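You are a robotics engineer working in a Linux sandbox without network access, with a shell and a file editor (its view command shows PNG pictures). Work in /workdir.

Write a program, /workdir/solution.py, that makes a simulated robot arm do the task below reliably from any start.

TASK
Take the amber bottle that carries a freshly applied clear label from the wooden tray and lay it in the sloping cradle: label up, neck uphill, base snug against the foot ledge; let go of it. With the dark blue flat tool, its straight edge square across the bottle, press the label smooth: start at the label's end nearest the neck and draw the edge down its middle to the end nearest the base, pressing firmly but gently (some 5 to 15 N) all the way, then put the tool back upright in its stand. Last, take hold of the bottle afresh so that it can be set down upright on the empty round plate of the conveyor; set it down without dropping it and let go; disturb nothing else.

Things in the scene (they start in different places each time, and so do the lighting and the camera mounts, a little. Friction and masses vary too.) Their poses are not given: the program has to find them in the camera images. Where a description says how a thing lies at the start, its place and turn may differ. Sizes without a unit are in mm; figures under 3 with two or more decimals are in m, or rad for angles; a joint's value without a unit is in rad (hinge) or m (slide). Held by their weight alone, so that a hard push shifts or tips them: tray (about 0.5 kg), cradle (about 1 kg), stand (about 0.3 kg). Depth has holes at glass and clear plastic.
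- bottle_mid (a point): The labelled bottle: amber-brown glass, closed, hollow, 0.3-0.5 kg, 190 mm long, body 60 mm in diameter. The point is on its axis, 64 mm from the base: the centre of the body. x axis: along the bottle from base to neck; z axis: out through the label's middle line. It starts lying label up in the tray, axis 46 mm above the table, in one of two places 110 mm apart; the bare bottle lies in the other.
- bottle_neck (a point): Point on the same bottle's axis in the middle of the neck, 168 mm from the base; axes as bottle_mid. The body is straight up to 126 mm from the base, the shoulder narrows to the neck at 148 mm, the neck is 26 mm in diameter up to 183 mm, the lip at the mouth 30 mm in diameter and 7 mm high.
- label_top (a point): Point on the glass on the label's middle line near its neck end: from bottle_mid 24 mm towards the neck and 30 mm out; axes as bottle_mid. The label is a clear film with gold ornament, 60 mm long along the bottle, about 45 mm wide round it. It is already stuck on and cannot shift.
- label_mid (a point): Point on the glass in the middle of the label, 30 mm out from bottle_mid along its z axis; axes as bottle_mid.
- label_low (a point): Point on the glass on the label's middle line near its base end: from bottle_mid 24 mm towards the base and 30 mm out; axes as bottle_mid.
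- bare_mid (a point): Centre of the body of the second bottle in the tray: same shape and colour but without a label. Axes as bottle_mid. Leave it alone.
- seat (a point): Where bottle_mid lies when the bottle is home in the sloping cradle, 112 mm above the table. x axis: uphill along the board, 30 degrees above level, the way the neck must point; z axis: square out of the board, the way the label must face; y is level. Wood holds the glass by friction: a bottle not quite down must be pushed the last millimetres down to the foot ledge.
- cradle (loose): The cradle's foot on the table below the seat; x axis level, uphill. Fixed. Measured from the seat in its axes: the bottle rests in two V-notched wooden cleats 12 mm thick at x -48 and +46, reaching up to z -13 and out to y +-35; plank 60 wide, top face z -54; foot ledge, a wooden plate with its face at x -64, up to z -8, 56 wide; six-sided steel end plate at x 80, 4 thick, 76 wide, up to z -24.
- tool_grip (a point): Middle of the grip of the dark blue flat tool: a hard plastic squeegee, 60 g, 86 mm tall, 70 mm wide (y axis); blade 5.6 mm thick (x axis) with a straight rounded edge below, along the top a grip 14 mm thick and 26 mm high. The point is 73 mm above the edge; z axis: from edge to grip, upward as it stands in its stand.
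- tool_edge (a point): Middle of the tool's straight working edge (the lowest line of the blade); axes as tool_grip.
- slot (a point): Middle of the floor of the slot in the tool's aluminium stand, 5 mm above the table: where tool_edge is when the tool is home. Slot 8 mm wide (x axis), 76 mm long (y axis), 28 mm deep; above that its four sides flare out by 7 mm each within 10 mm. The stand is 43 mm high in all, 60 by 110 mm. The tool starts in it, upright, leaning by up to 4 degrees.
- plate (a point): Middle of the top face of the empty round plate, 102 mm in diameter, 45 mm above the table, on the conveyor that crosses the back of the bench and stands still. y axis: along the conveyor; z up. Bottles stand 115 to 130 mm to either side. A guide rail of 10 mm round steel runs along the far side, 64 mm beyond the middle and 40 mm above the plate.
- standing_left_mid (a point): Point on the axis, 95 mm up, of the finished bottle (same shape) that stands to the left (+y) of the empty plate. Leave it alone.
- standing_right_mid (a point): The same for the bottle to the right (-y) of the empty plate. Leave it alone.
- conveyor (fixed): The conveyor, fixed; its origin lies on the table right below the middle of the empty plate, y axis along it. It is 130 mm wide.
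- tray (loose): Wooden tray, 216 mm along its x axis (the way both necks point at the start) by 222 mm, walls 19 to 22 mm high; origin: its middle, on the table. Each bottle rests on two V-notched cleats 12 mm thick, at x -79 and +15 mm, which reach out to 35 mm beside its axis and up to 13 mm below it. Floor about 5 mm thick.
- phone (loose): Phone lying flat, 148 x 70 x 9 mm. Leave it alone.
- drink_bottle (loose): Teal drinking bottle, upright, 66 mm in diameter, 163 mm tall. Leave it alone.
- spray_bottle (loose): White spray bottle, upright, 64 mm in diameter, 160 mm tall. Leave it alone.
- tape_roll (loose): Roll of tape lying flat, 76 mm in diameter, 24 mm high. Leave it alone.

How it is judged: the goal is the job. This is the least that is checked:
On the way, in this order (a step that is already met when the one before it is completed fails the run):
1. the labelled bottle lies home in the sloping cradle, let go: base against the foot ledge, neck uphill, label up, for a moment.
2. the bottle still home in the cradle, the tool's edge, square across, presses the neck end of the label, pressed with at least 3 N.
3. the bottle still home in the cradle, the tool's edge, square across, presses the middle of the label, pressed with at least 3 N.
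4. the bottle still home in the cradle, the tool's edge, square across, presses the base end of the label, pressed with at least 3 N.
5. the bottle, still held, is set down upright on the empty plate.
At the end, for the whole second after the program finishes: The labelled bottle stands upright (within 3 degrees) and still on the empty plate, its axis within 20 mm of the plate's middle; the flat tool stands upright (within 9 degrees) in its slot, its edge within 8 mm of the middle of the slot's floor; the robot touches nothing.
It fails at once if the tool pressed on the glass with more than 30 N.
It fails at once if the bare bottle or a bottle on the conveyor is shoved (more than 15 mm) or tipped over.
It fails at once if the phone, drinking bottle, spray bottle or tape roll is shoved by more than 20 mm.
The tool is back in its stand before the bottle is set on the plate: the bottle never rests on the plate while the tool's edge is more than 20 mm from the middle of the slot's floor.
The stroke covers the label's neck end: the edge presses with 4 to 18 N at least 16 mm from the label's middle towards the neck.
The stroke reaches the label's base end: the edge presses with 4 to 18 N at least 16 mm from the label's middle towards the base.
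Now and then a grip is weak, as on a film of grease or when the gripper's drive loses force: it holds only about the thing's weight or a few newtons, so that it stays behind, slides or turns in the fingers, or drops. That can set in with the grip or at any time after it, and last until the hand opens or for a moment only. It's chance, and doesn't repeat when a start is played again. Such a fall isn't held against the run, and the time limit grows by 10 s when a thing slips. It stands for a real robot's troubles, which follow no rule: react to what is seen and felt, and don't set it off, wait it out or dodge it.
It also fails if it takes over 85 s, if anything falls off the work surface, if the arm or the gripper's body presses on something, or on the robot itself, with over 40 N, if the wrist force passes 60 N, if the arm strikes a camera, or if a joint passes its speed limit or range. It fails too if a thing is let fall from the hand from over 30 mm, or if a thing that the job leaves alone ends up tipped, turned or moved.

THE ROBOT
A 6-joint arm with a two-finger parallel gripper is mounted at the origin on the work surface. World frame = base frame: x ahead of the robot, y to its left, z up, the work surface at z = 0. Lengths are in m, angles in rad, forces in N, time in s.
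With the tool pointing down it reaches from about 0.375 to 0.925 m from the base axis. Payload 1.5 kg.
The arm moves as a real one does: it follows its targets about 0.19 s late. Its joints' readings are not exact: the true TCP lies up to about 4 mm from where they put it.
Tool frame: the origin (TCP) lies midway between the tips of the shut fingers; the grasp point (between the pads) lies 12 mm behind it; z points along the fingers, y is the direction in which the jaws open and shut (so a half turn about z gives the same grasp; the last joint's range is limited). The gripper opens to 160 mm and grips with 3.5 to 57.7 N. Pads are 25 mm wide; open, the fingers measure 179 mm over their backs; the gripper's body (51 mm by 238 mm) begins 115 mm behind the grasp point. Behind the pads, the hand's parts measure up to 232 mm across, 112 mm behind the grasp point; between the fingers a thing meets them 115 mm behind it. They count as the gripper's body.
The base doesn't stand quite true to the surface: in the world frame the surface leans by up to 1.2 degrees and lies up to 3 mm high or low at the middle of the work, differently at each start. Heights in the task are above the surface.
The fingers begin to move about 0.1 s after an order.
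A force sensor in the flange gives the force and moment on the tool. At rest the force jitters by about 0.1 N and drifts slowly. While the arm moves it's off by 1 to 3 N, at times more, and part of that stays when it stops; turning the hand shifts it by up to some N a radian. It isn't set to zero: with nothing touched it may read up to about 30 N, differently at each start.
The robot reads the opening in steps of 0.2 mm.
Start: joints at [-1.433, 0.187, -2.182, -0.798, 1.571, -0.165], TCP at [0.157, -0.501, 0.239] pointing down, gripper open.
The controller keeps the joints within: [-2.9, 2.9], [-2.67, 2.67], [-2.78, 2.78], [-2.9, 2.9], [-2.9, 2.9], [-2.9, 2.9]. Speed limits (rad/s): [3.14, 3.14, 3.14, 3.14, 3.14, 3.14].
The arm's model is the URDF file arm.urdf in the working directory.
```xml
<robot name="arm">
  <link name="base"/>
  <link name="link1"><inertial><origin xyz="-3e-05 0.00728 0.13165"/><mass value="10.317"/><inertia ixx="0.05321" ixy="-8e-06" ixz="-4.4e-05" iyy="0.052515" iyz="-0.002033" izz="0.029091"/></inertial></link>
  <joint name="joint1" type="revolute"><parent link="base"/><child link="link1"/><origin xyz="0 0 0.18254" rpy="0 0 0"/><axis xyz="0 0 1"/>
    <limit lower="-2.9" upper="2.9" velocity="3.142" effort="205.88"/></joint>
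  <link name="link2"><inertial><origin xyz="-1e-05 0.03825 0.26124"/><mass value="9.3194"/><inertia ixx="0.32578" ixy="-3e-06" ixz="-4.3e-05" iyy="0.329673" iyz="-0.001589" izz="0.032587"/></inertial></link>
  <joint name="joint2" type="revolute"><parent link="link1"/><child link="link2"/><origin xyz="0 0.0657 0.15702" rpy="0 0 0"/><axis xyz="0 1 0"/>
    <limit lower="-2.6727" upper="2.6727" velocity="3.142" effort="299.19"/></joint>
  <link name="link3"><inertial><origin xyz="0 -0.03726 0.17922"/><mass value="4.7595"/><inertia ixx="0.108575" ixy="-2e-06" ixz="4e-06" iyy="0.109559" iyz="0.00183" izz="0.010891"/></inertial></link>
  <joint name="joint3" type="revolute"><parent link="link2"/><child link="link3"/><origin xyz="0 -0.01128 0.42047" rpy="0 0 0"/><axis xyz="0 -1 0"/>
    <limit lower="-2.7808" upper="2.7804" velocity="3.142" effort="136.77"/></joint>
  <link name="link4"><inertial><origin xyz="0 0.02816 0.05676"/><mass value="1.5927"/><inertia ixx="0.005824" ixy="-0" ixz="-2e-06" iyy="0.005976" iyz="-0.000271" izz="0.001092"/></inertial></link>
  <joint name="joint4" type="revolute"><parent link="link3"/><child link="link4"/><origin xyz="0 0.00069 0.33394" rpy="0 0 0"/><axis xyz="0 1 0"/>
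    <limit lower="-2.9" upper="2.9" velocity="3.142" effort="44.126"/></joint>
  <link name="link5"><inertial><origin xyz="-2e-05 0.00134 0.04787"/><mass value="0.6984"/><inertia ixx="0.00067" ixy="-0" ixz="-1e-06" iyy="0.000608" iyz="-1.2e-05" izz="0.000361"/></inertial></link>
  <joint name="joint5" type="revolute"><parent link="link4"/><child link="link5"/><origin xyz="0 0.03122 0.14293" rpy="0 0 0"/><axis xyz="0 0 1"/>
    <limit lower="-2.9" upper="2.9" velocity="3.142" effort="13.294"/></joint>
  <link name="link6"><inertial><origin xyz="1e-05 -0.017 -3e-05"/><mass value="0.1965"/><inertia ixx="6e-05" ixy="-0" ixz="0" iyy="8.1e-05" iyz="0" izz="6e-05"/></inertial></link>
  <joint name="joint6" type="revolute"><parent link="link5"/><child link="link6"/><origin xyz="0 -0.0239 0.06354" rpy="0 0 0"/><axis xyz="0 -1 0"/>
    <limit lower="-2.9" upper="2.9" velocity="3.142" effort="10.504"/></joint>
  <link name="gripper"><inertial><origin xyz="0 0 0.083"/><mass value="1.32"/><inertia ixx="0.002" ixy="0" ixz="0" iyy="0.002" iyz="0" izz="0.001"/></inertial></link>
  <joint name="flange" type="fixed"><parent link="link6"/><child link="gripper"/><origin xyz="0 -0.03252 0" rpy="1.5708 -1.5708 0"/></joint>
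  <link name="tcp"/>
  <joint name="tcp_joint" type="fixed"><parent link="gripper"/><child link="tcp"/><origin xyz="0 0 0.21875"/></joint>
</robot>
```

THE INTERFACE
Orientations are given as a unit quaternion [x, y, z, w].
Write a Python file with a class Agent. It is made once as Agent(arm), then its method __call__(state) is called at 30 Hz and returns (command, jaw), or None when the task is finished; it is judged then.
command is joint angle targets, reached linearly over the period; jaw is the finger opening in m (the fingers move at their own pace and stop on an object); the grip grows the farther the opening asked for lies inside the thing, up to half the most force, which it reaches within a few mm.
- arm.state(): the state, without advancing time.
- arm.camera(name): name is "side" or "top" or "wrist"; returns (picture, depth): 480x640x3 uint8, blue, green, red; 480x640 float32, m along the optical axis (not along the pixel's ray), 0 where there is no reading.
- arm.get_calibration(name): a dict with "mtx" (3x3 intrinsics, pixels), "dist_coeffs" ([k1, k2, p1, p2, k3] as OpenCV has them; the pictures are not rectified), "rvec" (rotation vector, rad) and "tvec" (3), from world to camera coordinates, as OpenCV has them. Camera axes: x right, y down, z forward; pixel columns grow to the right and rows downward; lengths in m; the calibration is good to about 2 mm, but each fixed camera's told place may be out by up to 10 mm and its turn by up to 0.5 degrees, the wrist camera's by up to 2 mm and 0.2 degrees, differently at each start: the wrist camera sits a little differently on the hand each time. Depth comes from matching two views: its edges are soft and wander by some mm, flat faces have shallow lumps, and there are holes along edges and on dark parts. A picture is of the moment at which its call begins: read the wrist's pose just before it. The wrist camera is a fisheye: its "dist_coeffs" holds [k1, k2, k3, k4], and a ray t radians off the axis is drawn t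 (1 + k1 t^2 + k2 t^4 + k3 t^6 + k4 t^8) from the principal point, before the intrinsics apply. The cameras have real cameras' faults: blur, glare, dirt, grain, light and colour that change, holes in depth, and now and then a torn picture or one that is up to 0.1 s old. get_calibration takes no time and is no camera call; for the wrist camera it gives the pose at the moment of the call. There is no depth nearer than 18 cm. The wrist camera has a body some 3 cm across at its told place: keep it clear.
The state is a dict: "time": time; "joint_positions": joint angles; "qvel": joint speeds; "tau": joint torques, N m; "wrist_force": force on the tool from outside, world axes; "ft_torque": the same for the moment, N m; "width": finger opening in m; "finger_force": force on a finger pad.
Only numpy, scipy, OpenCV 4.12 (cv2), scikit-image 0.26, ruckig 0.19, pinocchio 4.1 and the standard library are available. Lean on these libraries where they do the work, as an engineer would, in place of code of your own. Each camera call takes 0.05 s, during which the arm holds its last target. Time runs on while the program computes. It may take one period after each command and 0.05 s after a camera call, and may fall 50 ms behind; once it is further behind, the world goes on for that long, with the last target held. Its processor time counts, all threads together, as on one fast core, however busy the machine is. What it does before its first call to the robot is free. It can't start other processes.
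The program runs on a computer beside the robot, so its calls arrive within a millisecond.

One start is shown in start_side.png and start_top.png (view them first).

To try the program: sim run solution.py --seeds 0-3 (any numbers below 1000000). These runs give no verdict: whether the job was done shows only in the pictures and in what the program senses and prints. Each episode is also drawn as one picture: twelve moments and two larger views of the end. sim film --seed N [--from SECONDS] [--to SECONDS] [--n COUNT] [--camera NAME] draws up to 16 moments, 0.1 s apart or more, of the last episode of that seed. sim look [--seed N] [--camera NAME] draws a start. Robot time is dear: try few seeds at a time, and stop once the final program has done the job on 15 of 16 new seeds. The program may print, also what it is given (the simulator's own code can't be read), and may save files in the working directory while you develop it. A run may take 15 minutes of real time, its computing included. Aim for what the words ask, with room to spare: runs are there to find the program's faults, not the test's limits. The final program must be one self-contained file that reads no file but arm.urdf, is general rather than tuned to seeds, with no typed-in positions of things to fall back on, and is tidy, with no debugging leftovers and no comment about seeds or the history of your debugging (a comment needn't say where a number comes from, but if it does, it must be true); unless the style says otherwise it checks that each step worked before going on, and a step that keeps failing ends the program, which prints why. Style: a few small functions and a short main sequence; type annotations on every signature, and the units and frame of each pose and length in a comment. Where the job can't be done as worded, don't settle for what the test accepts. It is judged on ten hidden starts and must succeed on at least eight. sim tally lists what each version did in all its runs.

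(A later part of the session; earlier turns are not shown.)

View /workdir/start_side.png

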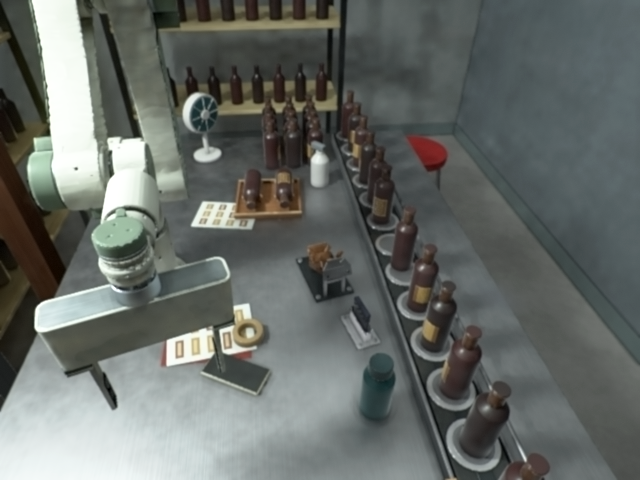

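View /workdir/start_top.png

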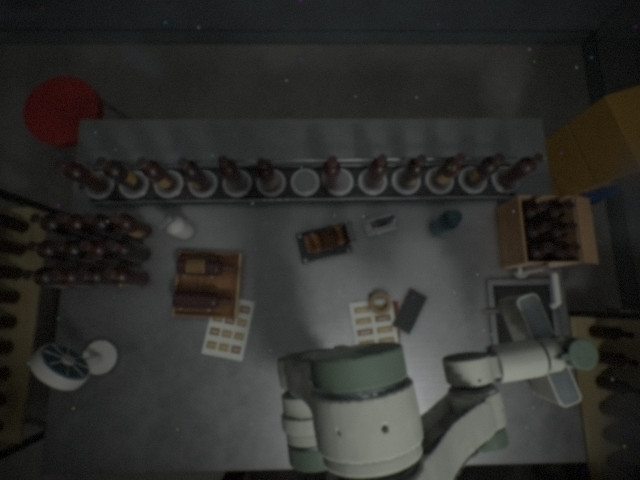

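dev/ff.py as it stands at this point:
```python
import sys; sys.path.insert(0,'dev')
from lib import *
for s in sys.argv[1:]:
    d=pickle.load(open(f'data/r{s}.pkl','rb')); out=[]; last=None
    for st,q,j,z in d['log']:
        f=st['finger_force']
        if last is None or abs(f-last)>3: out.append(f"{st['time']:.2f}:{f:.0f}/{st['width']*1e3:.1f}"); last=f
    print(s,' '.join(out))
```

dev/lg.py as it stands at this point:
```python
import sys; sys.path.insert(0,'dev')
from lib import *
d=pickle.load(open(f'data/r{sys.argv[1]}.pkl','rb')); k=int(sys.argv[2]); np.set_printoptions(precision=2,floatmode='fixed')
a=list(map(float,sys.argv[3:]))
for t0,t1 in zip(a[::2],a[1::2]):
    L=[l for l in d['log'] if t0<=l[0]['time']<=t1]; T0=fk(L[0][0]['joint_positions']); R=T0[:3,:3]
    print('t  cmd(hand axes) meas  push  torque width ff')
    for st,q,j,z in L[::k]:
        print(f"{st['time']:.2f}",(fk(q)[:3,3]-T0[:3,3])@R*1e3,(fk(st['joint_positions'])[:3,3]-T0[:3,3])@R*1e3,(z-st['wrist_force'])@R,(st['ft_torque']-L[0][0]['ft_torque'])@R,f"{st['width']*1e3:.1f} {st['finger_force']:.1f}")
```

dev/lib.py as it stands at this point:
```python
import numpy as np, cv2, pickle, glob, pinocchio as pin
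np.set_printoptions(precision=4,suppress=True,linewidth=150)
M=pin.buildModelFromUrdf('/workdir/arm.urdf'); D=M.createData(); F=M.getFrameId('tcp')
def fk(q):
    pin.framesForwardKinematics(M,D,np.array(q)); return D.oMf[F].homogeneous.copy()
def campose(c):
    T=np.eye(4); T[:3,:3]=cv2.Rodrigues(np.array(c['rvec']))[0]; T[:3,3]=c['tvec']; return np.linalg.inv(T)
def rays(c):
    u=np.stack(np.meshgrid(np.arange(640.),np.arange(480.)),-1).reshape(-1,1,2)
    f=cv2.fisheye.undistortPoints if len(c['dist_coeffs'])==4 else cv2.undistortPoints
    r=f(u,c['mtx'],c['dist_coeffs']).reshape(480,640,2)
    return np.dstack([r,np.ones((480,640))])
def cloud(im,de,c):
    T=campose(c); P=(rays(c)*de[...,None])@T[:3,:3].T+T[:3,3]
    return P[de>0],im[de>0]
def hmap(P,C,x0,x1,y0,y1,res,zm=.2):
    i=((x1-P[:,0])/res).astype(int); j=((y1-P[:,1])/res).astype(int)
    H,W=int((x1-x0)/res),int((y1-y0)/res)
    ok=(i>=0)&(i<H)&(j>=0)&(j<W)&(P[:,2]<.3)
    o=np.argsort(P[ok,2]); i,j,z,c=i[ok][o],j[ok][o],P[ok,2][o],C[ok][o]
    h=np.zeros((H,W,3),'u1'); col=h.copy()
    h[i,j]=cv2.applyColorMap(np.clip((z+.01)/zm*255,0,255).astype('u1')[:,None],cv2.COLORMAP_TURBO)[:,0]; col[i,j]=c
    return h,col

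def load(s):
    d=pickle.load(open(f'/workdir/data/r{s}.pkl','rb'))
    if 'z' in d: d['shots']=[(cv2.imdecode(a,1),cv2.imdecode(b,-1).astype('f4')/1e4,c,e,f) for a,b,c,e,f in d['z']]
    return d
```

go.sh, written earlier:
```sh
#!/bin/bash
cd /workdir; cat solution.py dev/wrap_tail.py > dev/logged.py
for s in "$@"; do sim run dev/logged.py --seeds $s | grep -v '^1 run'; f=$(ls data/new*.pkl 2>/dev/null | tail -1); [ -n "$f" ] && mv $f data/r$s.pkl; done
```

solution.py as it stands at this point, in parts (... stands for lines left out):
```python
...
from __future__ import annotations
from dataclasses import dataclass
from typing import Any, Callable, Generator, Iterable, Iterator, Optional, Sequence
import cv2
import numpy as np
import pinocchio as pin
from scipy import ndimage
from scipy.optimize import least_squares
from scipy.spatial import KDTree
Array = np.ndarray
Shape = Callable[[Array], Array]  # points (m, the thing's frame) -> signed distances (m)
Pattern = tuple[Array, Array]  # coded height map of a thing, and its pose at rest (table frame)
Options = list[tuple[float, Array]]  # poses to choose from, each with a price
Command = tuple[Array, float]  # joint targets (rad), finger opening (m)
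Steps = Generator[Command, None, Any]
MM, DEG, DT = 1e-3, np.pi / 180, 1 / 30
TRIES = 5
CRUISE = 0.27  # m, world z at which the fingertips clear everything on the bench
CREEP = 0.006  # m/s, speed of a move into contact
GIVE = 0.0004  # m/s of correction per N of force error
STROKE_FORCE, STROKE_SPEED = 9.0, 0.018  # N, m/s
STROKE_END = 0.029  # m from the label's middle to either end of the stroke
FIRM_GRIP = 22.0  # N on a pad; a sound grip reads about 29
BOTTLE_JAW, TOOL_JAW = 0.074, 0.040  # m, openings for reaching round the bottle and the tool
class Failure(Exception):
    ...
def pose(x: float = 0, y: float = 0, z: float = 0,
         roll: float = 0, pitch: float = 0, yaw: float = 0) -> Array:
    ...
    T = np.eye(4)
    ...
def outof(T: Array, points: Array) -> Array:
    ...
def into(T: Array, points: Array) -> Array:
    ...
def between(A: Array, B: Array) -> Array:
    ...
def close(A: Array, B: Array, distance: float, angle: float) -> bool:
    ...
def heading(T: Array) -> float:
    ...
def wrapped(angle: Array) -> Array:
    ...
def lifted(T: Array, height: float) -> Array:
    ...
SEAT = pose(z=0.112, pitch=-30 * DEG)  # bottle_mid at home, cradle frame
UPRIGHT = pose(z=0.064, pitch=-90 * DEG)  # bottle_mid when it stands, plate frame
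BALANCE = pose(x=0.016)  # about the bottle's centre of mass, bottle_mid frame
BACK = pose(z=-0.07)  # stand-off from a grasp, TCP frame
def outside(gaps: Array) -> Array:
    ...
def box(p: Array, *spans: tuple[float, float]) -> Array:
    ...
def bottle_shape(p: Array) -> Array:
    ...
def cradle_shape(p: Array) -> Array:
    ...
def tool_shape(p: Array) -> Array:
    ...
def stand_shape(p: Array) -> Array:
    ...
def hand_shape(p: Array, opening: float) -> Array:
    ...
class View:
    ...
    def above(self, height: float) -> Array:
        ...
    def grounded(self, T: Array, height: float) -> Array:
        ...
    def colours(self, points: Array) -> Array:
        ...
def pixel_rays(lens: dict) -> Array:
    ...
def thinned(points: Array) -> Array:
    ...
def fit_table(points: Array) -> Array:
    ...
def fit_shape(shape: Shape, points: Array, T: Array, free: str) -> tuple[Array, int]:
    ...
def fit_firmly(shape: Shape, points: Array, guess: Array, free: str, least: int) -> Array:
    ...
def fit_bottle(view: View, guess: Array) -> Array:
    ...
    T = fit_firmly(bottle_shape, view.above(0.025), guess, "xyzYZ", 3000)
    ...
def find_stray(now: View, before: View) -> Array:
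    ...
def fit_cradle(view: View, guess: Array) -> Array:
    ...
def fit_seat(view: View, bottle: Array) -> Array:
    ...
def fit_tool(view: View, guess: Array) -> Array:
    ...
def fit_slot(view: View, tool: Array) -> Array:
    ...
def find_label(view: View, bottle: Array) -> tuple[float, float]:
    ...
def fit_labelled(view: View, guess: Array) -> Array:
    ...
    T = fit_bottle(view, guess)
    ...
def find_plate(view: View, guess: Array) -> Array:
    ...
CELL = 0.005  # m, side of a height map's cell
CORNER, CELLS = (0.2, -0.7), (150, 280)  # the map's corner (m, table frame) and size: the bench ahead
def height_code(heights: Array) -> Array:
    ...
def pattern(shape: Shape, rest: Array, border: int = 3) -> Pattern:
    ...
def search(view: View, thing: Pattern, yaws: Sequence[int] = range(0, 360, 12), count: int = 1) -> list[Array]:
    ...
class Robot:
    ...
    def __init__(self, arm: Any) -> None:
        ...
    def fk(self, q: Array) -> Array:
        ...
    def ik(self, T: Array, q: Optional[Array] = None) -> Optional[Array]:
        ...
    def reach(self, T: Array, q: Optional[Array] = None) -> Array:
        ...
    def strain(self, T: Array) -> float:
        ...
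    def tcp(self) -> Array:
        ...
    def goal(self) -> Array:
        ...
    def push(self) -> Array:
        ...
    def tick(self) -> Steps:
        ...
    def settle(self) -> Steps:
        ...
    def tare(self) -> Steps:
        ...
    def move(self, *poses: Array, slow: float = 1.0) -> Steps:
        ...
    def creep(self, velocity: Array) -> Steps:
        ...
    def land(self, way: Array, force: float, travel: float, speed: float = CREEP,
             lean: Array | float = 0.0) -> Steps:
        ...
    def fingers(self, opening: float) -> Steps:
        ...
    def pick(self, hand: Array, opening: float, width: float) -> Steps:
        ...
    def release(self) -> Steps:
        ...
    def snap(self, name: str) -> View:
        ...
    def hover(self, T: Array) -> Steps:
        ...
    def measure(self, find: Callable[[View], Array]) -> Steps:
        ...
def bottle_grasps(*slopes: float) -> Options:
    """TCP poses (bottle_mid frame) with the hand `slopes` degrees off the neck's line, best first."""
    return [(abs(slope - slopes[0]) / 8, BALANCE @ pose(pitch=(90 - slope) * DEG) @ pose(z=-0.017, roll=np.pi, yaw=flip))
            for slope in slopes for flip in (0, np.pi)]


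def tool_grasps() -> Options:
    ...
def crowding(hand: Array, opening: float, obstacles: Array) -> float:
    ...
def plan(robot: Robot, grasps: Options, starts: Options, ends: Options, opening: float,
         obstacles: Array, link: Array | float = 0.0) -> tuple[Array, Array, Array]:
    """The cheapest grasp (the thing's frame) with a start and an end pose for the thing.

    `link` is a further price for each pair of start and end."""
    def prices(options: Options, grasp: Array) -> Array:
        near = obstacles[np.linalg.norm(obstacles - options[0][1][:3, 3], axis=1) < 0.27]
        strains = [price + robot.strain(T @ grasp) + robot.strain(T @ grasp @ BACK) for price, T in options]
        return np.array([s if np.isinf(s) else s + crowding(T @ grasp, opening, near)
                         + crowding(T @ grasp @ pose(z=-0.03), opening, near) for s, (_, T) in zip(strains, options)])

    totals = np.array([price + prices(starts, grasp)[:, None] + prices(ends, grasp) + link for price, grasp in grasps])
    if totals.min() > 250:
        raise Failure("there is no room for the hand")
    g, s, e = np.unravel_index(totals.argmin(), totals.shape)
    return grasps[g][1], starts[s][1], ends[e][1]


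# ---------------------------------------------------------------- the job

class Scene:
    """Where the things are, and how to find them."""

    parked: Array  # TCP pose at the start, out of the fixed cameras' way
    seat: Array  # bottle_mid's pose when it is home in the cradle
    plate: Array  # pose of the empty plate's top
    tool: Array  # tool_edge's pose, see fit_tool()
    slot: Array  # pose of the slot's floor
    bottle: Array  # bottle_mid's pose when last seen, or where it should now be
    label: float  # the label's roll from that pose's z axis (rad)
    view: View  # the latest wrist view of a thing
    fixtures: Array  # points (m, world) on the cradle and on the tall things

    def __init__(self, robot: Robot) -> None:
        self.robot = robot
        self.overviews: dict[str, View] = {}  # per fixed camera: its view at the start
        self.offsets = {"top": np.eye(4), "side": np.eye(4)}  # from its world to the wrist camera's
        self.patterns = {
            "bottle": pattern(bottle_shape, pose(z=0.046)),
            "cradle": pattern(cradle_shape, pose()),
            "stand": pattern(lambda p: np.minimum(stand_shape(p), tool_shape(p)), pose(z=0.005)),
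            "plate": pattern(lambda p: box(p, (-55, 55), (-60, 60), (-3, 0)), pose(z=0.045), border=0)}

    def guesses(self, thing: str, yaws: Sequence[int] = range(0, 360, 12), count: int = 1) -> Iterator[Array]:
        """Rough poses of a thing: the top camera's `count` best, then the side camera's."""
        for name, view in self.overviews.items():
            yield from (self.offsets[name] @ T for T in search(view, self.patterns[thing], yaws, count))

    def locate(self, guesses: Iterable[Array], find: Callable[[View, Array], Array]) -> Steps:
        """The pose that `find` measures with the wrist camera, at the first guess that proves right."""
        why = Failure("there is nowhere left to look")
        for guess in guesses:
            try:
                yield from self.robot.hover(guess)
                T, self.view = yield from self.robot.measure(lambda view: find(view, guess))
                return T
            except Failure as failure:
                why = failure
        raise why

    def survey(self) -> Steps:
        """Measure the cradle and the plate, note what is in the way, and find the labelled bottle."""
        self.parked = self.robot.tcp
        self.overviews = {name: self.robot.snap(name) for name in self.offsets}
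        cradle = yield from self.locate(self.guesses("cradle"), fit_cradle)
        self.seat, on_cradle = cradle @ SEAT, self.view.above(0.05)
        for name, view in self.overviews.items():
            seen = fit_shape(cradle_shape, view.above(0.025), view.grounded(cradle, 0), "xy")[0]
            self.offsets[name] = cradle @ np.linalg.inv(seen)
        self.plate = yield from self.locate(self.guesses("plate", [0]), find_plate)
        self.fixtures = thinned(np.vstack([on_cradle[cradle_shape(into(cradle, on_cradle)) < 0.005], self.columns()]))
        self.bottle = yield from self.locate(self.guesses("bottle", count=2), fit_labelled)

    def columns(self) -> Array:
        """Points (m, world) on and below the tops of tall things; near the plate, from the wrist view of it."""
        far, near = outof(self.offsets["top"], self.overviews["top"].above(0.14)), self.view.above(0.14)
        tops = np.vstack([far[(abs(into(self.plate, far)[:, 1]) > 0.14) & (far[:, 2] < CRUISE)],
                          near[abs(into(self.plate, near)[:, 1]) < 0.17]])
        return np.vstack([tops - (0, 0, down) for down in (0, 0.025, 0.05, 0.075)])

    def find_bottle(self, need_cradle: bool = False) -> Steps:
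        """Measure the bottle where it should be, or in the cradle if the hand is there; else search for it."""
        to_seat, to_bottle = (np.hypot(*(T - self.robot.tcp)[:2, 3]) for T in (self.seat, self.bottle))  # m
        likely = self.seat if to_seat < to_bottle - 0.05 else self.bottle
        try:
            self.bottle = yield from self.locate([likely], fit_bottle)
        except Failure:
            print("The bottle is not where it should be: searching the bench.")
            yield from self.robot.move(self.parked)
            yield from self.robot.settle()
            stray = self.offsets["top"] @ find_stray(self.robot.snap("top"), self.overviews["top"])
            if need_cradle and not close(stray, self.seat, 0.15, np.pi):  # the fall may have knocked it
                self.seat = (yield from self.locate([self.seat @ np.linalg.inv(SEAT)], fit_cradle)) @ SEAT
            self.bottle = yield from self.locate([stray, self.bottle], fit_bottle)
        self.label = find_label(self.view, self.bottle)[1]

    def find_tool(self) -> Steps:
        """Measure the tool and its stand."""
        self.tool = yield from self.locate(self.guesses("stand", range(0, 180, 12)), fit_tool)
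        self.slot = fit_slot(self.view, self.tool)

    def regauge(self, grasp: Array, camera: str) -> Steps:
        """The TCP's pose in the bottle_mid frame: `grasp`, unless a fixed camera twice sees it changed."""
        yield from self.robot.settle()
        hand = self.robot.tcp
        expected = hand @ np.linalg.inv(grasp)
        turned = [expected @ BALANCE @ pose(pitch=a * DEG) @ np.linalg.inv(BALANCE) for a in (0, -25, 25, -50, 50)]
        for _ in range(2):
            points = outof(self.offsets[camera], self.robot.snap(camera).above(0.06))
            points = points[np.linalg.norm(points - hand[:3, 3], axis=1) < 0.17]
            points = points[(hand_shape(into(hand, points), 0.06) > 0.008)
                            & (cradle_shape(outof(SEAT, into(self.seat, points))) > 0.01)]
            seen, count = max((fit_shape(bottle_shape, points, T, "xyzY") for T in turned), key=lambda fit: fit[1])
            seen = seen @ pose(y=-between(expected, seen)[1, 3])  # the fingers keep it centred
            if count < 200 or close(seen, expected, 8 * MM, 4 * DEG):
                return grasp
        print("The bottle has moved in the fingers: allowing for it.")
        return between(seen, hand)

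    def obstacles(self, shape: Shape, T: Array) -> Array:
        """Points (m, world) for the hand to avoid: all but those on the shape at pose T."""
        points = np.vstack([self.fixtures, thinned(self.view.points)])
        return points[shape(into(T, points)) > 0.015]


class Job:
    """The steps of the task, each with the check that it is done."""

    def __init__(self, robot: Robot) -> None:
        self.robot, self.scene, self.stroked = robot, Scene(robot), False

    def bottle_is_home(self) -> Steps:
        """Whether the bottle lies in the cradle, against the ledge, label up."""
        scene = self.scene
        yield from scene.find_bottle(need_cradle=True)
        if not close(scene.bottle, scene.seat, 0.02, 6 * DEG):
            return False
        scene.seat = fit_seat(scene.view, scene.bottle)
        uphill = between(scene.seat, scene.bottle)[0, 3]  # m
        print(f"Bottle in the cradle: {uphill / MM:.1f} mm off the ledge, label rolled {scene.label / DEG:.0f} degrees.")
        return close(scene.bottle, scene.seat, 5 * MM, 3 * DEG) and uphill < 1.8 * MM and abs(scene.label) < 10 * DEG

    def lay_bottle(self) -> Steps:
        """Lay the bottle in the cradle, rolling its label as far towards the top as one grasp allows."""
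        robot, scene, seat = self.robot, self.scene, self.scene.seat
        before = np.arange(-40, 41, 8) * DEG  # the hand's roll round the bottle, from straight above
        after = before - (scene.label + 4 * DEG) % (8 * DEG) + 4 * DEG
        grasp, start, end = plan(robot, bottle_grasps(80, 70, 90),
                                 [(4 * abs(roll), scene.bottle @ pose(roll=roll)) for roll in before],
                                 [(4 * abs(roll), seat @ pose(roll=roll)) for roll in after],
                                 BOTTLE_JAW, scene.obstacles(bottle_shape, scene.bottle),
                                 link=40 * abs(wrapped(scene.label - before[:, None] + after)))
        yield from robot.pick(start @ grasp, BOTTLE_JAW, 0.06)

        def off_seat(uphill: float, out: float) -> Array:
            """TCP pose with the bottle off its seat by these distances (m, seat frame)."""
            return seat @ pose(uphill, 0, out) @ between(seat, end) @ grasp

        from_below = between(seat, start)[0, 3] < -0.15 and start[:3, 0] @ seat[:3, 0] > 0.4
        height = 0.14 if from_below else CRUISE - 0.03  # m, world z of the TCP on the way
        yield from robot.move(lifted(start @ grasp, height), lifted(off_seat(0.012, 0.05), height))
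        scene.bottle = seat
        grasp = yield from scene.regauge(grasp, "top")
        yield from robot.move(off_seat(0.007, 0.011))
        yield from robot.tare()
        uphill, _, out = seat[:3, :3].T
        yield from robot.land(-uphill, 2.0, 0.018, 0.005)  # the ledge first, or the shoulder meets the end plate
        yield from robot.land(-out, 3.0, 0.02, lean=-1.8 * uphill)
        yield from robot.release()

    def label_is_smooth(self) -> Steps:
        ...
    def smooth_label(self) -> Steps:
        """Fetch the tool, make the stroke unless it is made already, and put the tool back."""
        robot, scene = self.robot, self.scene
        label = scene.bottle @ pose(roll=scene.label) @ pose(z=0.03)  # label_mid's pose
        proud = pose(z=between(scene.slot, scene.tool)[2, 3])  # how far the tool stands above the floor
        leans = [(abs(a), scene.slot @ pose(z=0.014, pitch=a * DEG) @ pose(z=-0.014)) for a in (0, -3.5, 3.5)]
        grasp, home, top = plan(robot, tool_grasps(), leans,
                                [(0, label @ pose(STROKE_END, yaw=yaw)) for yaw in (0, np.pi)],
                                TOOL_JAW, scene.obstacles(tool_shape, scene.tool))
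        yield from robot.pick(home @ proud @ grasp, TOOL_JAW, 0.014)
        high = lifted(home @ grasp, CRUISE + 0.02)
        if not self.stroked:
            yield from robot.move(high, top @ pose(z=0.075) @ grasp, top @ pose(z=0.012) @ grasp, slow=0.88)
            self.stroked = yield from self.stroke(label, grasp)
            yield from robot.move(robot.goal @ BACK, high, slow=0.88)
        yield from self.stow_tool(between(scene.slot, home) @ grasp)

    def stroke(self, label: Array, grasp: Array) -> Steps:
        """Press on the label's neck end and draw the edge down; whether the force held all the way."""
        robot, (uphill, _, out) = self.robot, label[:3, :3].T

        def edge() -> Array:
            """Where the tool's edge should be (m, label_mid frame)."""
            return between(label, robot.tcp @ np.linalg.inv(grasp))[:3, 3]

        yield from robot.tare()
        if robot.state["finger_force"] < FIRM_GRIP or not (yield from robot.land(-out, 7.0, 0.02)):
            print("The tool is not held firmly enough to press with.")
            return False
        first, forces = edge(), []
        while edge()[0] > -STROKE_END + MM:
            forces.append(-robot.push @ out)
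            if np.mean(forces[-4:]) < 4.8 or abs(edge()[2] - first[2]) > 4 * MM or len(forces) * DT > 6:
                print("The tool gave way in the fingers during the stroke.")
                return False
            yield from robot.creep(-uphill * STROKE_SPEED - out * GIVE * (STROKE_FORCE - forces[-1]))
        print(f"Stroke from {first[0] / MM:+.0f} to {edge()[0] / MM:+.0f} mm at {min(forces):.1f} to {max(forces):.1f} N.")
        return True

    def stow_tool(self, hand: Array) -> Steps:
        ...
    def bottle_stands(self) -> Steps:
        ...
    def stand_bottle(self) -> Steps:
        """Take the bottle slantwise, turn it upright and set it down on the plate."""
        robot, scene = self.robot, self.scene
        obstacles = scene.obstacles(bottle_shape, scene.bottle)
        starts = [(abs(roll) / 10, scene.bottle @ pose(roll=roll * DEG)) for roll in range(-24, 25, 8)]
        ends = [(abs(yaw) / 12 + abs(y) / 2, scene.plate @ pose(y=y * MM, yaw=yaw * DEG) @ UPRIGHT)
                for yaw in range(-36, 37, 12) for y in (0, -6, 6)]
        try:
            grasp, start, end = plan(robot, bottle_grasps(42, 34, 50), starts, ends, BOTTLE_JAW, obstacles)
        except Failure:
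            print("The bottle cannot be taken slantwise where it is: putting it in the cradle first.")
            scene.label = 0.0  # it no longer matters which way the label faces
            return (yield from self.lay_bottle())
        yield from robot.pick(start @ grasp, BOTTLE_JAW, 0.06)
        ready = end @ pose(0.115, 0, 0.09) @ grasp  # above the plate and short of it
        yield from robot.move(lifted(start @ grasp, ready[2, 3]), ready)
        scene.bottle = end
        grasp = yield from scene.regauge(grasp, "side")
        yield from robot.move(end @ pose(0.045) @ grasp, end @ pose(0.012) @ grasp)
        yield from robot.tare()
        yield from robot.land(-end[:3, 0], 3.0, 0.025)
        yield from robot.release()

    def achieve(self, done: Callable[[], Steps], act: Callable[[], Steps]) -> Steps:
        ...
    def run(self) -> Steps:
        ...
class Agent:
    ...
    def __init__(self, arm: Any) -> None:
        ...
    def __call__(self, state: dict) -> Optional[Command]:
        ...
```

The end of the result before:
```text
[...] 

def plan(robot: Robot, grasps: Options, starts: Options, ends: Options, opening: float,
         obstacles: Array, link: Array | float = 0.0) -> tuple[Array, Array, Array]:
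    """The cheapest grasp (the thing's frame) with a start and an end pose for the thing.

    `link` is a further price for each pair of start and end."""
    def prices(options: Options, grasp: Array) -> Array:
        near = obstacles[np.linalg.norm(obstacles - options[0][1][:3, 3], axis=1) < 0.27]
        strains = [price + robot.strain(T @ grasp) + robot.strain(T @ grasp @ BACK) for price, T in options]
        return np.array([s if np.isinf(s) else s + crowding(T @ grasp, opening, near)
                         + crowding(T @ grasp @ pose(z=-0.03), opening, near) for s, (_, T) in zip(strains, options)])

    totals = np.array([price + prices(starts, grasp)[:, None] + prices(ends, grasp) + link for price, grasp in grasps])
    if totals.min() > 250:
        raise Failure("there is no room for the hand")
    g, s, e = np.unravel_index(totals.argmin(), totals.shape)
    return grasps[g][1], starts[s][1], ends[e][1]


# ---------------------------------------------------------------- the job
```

```bash
cd /workdir; python3 dev/ff.py 11; python3 - <<'E'
s=open('solution.py').read()
def rep(a,b):
    global s
    assert s.count(a)==1,a
    s=s.replace(a,b)
rep("slopes[0]) / 8, BALANCE @","slopes[0]) / 8,\n             BALANCE @")
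rep('''f"Bottle in the cradle: {uphill / MM:.1f} mm off the ledge, label rolled {scene.label / DEG:.0f} degrees."''','''f"Bottle in the cradle: {uphill / MM:.1f} mm off the ledge, label at {scene.label / DEG:.0f} degrees."''')
rep('''{first[0] / MM:+.0f} to {edge()[0] / MM:+.0f} mm at {min''','''{first[0] / MM:+.0f} to {edge()[0] / MM:+.0f} mm "
              f"at {min''')
rep("abs(scene.label) < 10 * DEG","abs(scene.label) < 8 * DEG")
rep('''        first, forces = edge(), []
''','''        first, forces = edge(), []  # m, label_mid frame; N, into the glass
''')
rep('''        high = lifted(home @ grasp, CRUISE + 0.02)
''','''        high = lifted(home @ grasp, CRUISE + 0.02)  # TCP pose with the blade above the bottle's neck
''')
rep('''        from_below = between(seat, start)[0, 3] < -0.15 and start[:3, 0] @ seat[:3, 0] > 0.4
''','''        # Coming neck first from the cradle's low end, the bottle can be carried low.
        from_below = between(seat, start)[0, 3] < -0.15 and start[:3, 0] @ seat[:3, 0] > 0.4
''')
rep("@ grasp  # above the plate and short of it","@ grasp  # TCP pose with the bottle upright, above and short of the plate")
rep("# the hand's roll round the bottle, from straight above\n        after = before - (scene.label + 4 * DEG) % (8 * DEG) + 4 * DEG","# the hand's roll round the bottle from straight above, at the pick\n        after = before - (scene.label + 4 * DEG) % (8 * DEG) + 4 * DEG  # the same in the cradle")
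rep('''"""The steps of the task, each with the check that it is done."""''','''"""The steps of the task, each with the check that it is done.

    A grasp is the TCP's pose in the frame of the thing held: bottle_mid or tool_edge."""''')
open('solution.py','w').write(s)
E
awk 'length>120{print FNR": "length}' solution.py; sim run solution.py --seeds 1000-1003; sim run solution.py --seeds 1004-1007
```

```text
11 0.00:0/159.9 9.37:29/59.6 9.57:10/59.8 9.63:6/60.0 9.90:0/50.6 14.69:29/59.6 22.56:0/61.3 27.45:29/59.1 34.57:0/61.3 40.91:14/14.9 40.94:28/14.2 58.27:0/16.2 66.66:29/59.4 72.78:0/61.6
seed 1000: ran (60.74 s, 1.97 s of it while the program computed)
  peaks (forces smoothed over 0.04 s; joint_speed as a share of its limit): {'wrist_N': 9.3, 'joint_speed': 0.75}
  printed:
    Bottle in the cradle: 0.4 mm off the ledge, label at 1 degrees.
    Stroke from +30 to -28 mm at 6.5 to 9.6 N.
    Done: the bottle stands 9 mm from the plate's middle.
seed 1001: ran (58.89 s, 1.89 s of it while the program computed)
  peaks (forces smoothed over 0.04 s; joint_speed as a share of its limit): {'wrist_N': 9.83, 'joint_speed': 0.75}
  printed:
    Bottle in the cradle: -0.2 mm off the ledge, label at 2 degrees.
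    Stroke from +29 to -28 mm at 6.0 to 10.3 N.
    Done: the bottle stands 4 mm from the plate's middle.
seed 1002: ran (58.49 s, 2.01 s of it while the program computed)
  peaks (forces smoothed over 0.04 s; joint_speed as a share of its limit): {'wrist_N': 10.54, 'joint_speed': 0.74}
  printed:
    Bottle in the cradle: 0.8 mm off the ledge, label at -1 degrees.
    Stroke from +29 to -28 mm at 7.9 to 10.8 N.
    Done: the bottle stands 2 mm from the plate's middle.
seed 1003: ran (59.17 s, 1.83 s of it while the program computed)
  peaks (forces smoothed over 0.04 s; joint_speed as a share of its limit): {'wrist_N': 9.47, 'joint_speed': 0.72}
  printed:
    Bottle in the cradle: 0.5 mm off the ledge, label at 1 degrees.
    Stroke from +29 to -28 mm at 7.6 to 10.0 N.
    Done: the bottle stands 2 mm from the plate's middle.
seed 1000 drawn, picture: /workdir/pics/film_41_1000.png
seed 1001 drawn, picture: /workdir/pics/film_41_1001.png
seed 1002 drawn, picture: /workdir/pics/film_41_1002.png
seed 1003 drawn, picture: /workdir/pics/film_41_1003.png
4 run
seed 1004: ran (71.28 s, 1.92 s of it while the program computed)
  peaks (forces smoothed over 0.04 s; joint_speed as a share of its limit): {'wrist_N': 10.09, 'joint_speed': 0.71}
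  printed:
    Bottle in the cradle: 0.1 mm off the ledge, label at 10 degrees.
    Bottle in the cradle: 0.6 mm off the ledge, label at 3 degrees.
    Stroke from +29 to -28 mm at 7.1 to 10.9 N.
    Done: the bottle stands 4 mm from the plate's middle.
seed 1005: ran (55.92 s, 1.75 s of it while the program computed)
  peaks (forces smoothed over 0.04 s; joint_speed as a share of its limit): {'wrist_N': 9.35, 'joint_speed': 0.72}
  printed:
    Bottle in the cradle: 0.2 mm off the ledge, label at 4 degrees.
    Stroke from +30 to -28 mm at 7.0 to 9.7 N.
    Done: the bottle stands 5 mm from the plate's middle.
seed 1006: ran (58.53 s, 1.8 s of it while the program computed)
  peaks (forces smoothed over 0.04 s; joint_speed as a share of its limit): {'wrist_N': 13.4, 'joint_speed': 0.75}
  printed:
    Bottle in the cradle: 0.6 mm off the ledge, label at 3 degrees.
    Stroke from +29 to -28 mm at 8.0 to 13.4 N.
    Done: the bottle stands 6 mm from the plate's middle.
seed 1007: ran (56.18 s, 1.79 s of it while the program computed)
  peaks (forces smoothed over 0.04 s; joint_speed as a share of its limit): {'wrist_N': 9.55, 'joint_speed': 0.73}
  printed:
    Bottle in the cradle: 0.7 mm off the ledge, label at 7 degrees.
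    Stroke from +29 to -28 mm at 6.6 to 10.1 N.
    Done: the bottle stands 2 mm from the plate's middle.
seed 1004 drawn, picture: /workdir/pics/film_45_1004.png
seed 1005 drawn, picture: /workdir/pics/film_45_1005.png
seed 1006 drawn, picture: /workdir/pics/film_45_1006.png
seed 1007 drawn, picture: /workdir/pics/film_45_1007.png
4 run
```

```bash
cd /workdir; dev/go.sh 1004 | cut -c1-160 | head -16; FAULT="[(1,1.15,1,0.07)]" dev/go.sh 11 | cut -c1-160; python3 dev/lg.py 1004 3 15.3 18.6 | cut -c1-130; python3 -c "
import sys; sys.path.insert(0,'dev')
from lib import *
d=load(1004)['shots']; w=[x for x in d if x[4]=='wrist']
a=[x for x in w if x[3]['time']<9][-1]; b=[x for x in w if 15<x[3]['time']][1]
cv2.imwrite('dev/m.png',cv2.resize(np.hstack([a[0][:300,150:450],b[0][:300,150:450]]),None,fx=2.5,fy=2.5))"
```

View /workdir/dev/m.png

```text
seed 1004: ran (59.41 s, 1.94 s of it while the program computed)
  peaks (forces smoothed over 0.04 s; joint_speed as a share of its limit): {'wrist_N': 11.11, 'joint_speed': 0.72}
  printed:
      5.6 survey ([457.2, -68.7, 113.4, 0.7, -29.1, -100.1], [673.6, -76.0, 49.0, 0.8, -0.8, -0.0])
      6.4 bottle_is_home (False, [-345.1, -164.5, 123.2, 10.8, 28.2, 23.9], 1)
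      plan 0 5 5 clear mm [9, 14] q3 [-2.55, -2.48] [ 27. -32.  -5.] 0.09s
      12.0 regauge ([0.0, 0.0, 0.0, -0.0, 0.0, 0.0], 381)
      15.3 land (True, 3.7, 3.8)
      17.5 land (True, 9.4, 10.1)
    Bottle in the cradle: 0.3 mm off the ledge, label at 1 degrees.
      19.5 bottle_is_home (True, [0.3, -0.0, 0.6, -0.7, 0.0, 0.0], 1)
      21.3 label_is_smooth (False, [1.2, 0.0, -0.1, 0.0, -0.0, 0.0], [494.7, -418.7, 2.1, 0.4, -1.2, 17.3])
      plan 8 0 1 clear mm [17, 65] q3 [-1.93, -2.36] [20. 35. 65.] 0.06s
      30.5 land (True, 6.3, 6.5)
    Stroke from +29 to -28 mm at 6.3 to 11.3 N.
      34.1 stroke True x 27.9 -27.7 peak 11.3 F (7.4, 9.3)
seed 11: ran (70.91 s, 2.19 s of it while the program computed)
  peaks (forces smoothed over 0.04 s; joint_speed as a share of its limit): {'wrist_N': 9.83, 'joint_speed': 0.75}
  printed:
      5.9 survey ([425.0, 42.9, 109.2, 0.8, -30.5, -77.9], [675.2, -9.6, 44.8, -0.4, -0.8, 0.0])
      6.6 bottle_is_home (False, [-304.3, 27.2, 100.2, -13.0, 28.1, -24.9], 1)
      plan 1 5 5 clear mm [9, 15] q3 [-2.44, -2.62] [-27.  33.  -5.] 0.10s
    Trouble in lay_bottle: the thing slipped out of the fingers.
    The bottle is not where it should be: searching the bench.
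      17.2 bottle_is_home (False, [-58.0, -5.0, 21.0, 1.9, 18.3, 4.9], 9)
      plan 1 5 4 clear mm [12, 13] q3 [-2.64, -2.5] [-26.  37.   0.] 0.07s
      22.5 regauge ([0.0, -0.0, 0.0, 0.0, 0.0, 0.0], 430)
      25.7 land (True, 4.0, 4.0)
      27.9 land (True, 10.1, 10.6)
    Bottle in the cradle: 0.9 mm off the ledge, label at 4 degrees.
      30.1 bottle_is_home (True, [0.9, 0.0, 0.8, -1.1, 0.1, 0.0], 4)
      31.9 label_is_smooth (False, [-0.9, -0.0, -0.1, 0.0, -0.0, 0.0], [427.9, -236.7, 4.1, 0.2, 1.1, 159.7])
      plan 8 0 1 clear mm [55, 101] q3 [-2.45, -2.59] [-32.  16.  99.] 0.06s
      40.5 land (True, 7.1, 7.2)
    Stroke from +29 to -28 mm at 6.6 to 9.9 N.
      44.1 stroke True x 26.8 -27.8 peak 9.9 F (7.3, 9.6)
      50.3 land (False, 0.4, 0.6)
      51.8 land (True, 7.9, 8.3)
      54.4 label_is_smooth (True, [-1.4, -0.0, 0.0, 0.0, -0.0, 0.0], [429.6, -237.9, 4.2, 0.2, 1.1, 160.1])
      55.8 bottle_stands (False, [0.7, 0.0, 0.6, -1.1, 0.0, 0.0])
      plan 0 3 9 clear mm [33, 15] q3 [-2.52, -2.12] [  52.  132. -107.] 0.18s
      63.1 regauge ([-0.0, 0.0, 0.0, -0.0, 0.0, 0.0], 701)
      66.4 land (True, 5.8, 6.0)
      69.3 bottle_stands (True, [0.2, -0.7, 1.6, 0.0, 0.0, 0.0])
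    Done: the bottle stands 2 mm from the plate's middle.
      counts {'cradxyZ': (9785, 9955), 'cradxy': (557, 570), 'bottxyzYZ': (356, 11814), 'bottxyzY': (430, 701), 'toolxyzZ': (927, 1063), 'stanx': (2614, 2692), 
seed 11 drawn, picture: /workdir/pics/film_47_11.png
t  cmd(hand axes) meas  push  torque width ff
15.32 [-1.12  0.29  0.55] [0.00 0.00 0.00] [-3.88  0.01  1.40] [0.00 0.00 0.00] 59.6 28.8
15.43 [-0.92  0.29  1.04] [-0.62 -0.08 -0.00] [-3.41  0.24  1.83] [ 0.08 -0.13  0.01] 59.6 28.9
15.53 [-0.70  0.28  1.55] [-0.73 -0.18  0.25] [-3.85 -0.11  1.49] [ 0.07 -0.08  0.01] 59.6 28.9
15.62 [-0.48  0.27  1.93] [-0.78 -0.36  0.57] [-3.83  0.03  1.90] [0.07 0.02 0.02] 59.6 28.9
15.72 [-0.32  0.25  2.40] [-1.39 -0.47  0.93] [-3.01  0.17  1.64] [ 0.13 -0.19  0.03] 59.6 28.8
15.82 [-0.19  0.23  2.99] [-1.28 -0.36  1.46] [-2.41  0.40  1.13] [ 0.20 -0.31  0.05] 59.6 28.8
15.93 [-0.09  0.23  3.58] [-1.16  0.01  2.19] [-2.01  0.21  0.96] [ 0.20 -0.41  0.04] 59.6 28.9
16.02 [0.01 0.22 4.17] [-1.01  0.25  2.92] [-1.94  0.50  0.93] [ 0.17 -0.48  0.04] 59.6 28.9
16.12 [0.11 0.21 4.76] [-0.88  0.34  3.58] [-1.25  0.41  0.17] [ 0.17 -0.58  0.02] 59.6 28.9
16.23 [0.21 0.19 5.35] [-0.76  0.40  4.22] [-0.86  0.50  0.23] [ 0.15 -0.70  0.02] 59.6 28.8
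16.32 [0.27 0.18 5.95] [-0.64  0.43  4.83] [-0.08  0.12  0.14] [ 0.15 -0.80  0.01] 59.6 28.9
16.43 [0.26 0.15 6.56] [-0.48  0.43  5.43] [ 0.20  0.27 -0.31] [ 0.14 -0.86  0.01] 59.6 28.8
16.52 [0.27 0.12 7.17] [-0.17  0.30  5.96] [-0.02  0.48  0.20] [ 0.14 -0.85  0.02] 59.6 28.8
16.62 [0.28 0.07 7.77] [-0.01  0.21  6.53] [-0.12  0.79 -0.18] [ 0.14 -0.85  0.01] 59.6 28.9
16.73 [0.27 0.03 8.38] [0.10 0.14 7.11] [0.43 0.72 0.12] [ 0.14 -0.86  0.01] 59.6 28.8
16.82 [ 0.23 -0.03  9.00] [0.17 0.08 7.71] [0.39 0.99 0.40] [ 0.14 -0.86  0.01] 59.6 28.8
16.93 [ 0.20 -0.10  9.61] [0.20 0.02 8.30] [0.40 0.97 0.25] [ 0.14 -0.85  0.02] 59.6 28.8
17.02 [ 0.18 -0.16 10.22] [ 0.19 -0.04  8.92] [0.20 0.83 0.29] [ 0.14 -0.86  0.00] 59.6 28.8
17.12 [ 0.17 -0.22 10.83] [ 0.18 -0.12  9.52] [0.09 0.88 0.28] [ 0.14 -0.86  0.00] 59.6 28.8
17.23 [ 0.15 -0.25 11.37] [ 0.29 -0.27 10.06] [ 0.25 -0.15  1.19] [-0.01 -0.81  0.00] 59.6 28.8
17.32 [ 0.09 -0.06 11.27] [ 0.38 -0.49 10.23] [-0.39 -2.99  7.18] [-0.67 -0.70 -0.02] 59.6 28.8
17.43 [ 0.08  0.11 11.07] [ 0.58 -0.91 10.33] [-0.74 -2.80  8.85] [-0.70 -0.60 -0.04] 59.6 28.9
17.52 [ 0.09  0.19 10.99] [ 0.60 -0.95 10.36] [-0.83 -2.20  9.36] [-0.56 -0.60 -0.04] 59.6 28.9
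17.62 [ 0.09  0.19 10.99] [ 0.78 -0.87 10.49] [-1.35  0.32  4.20] [ 0.11 -0.47 -0.02] 61.8 0.0
17.73 [ 0.09  0.19 10.99] [ 0.68 -0.60 10.66] [-1.18  0.67  4.83] [ 0.12 -0.49 -0.00] 72.1 0.0
17.82 [ 0.09  0.19 10.99] [ 0.56 -0.27 10.87] [-0.96  0.85  4.45] [ 0.11 -0.49  0.00] 73.8 0.0
17.93 [ 0.09  0.19 10.71] [ 0.46 -0.08 10.98] [-1.06  0.77  4.16] [ 0.13 -0.48  0.01] 74.0 0.0
18.02 [ 0.13  0.18 -1.15] [ 0.35  0.06 11.06] [-1.28  0.51  4.78] [ 0.14 -0.48  0.01] 74.0 0.0
18.12 [  0.23   0.15 -29.04] [ 0.31  2.54 10.86] [-1.62  0.33  2.65] [ 0.14 -0.46  0.02] 74.0 0.0
18.23 [  0.95   0.10 -54.91] [-0.14  4.64  0.11] [-1.36 -0.64  1.77] [ 0.12 -0.52  0.02] 74.0 0.0
18.32 [  7.29   0.20 -78.82] [  0.33   2.51 -23.56] [-1.84  0.03  3.23] [ 0.14 -0.53  0.01] 74.0 0.0
18.43 [  18.97    0.30 -112.10] [  2.36   1.10 -48.89] [-0.44  0.10  4.13] [ 0.17 -0.56  0.01] 74.0 0.0
18.52 [  29.23    0.35 -141.98] [  8.02   2.48 -73.81] [-0.47  0.51  3.25] [ 0.12 -0.55  0.01] 74.0 0.0
```

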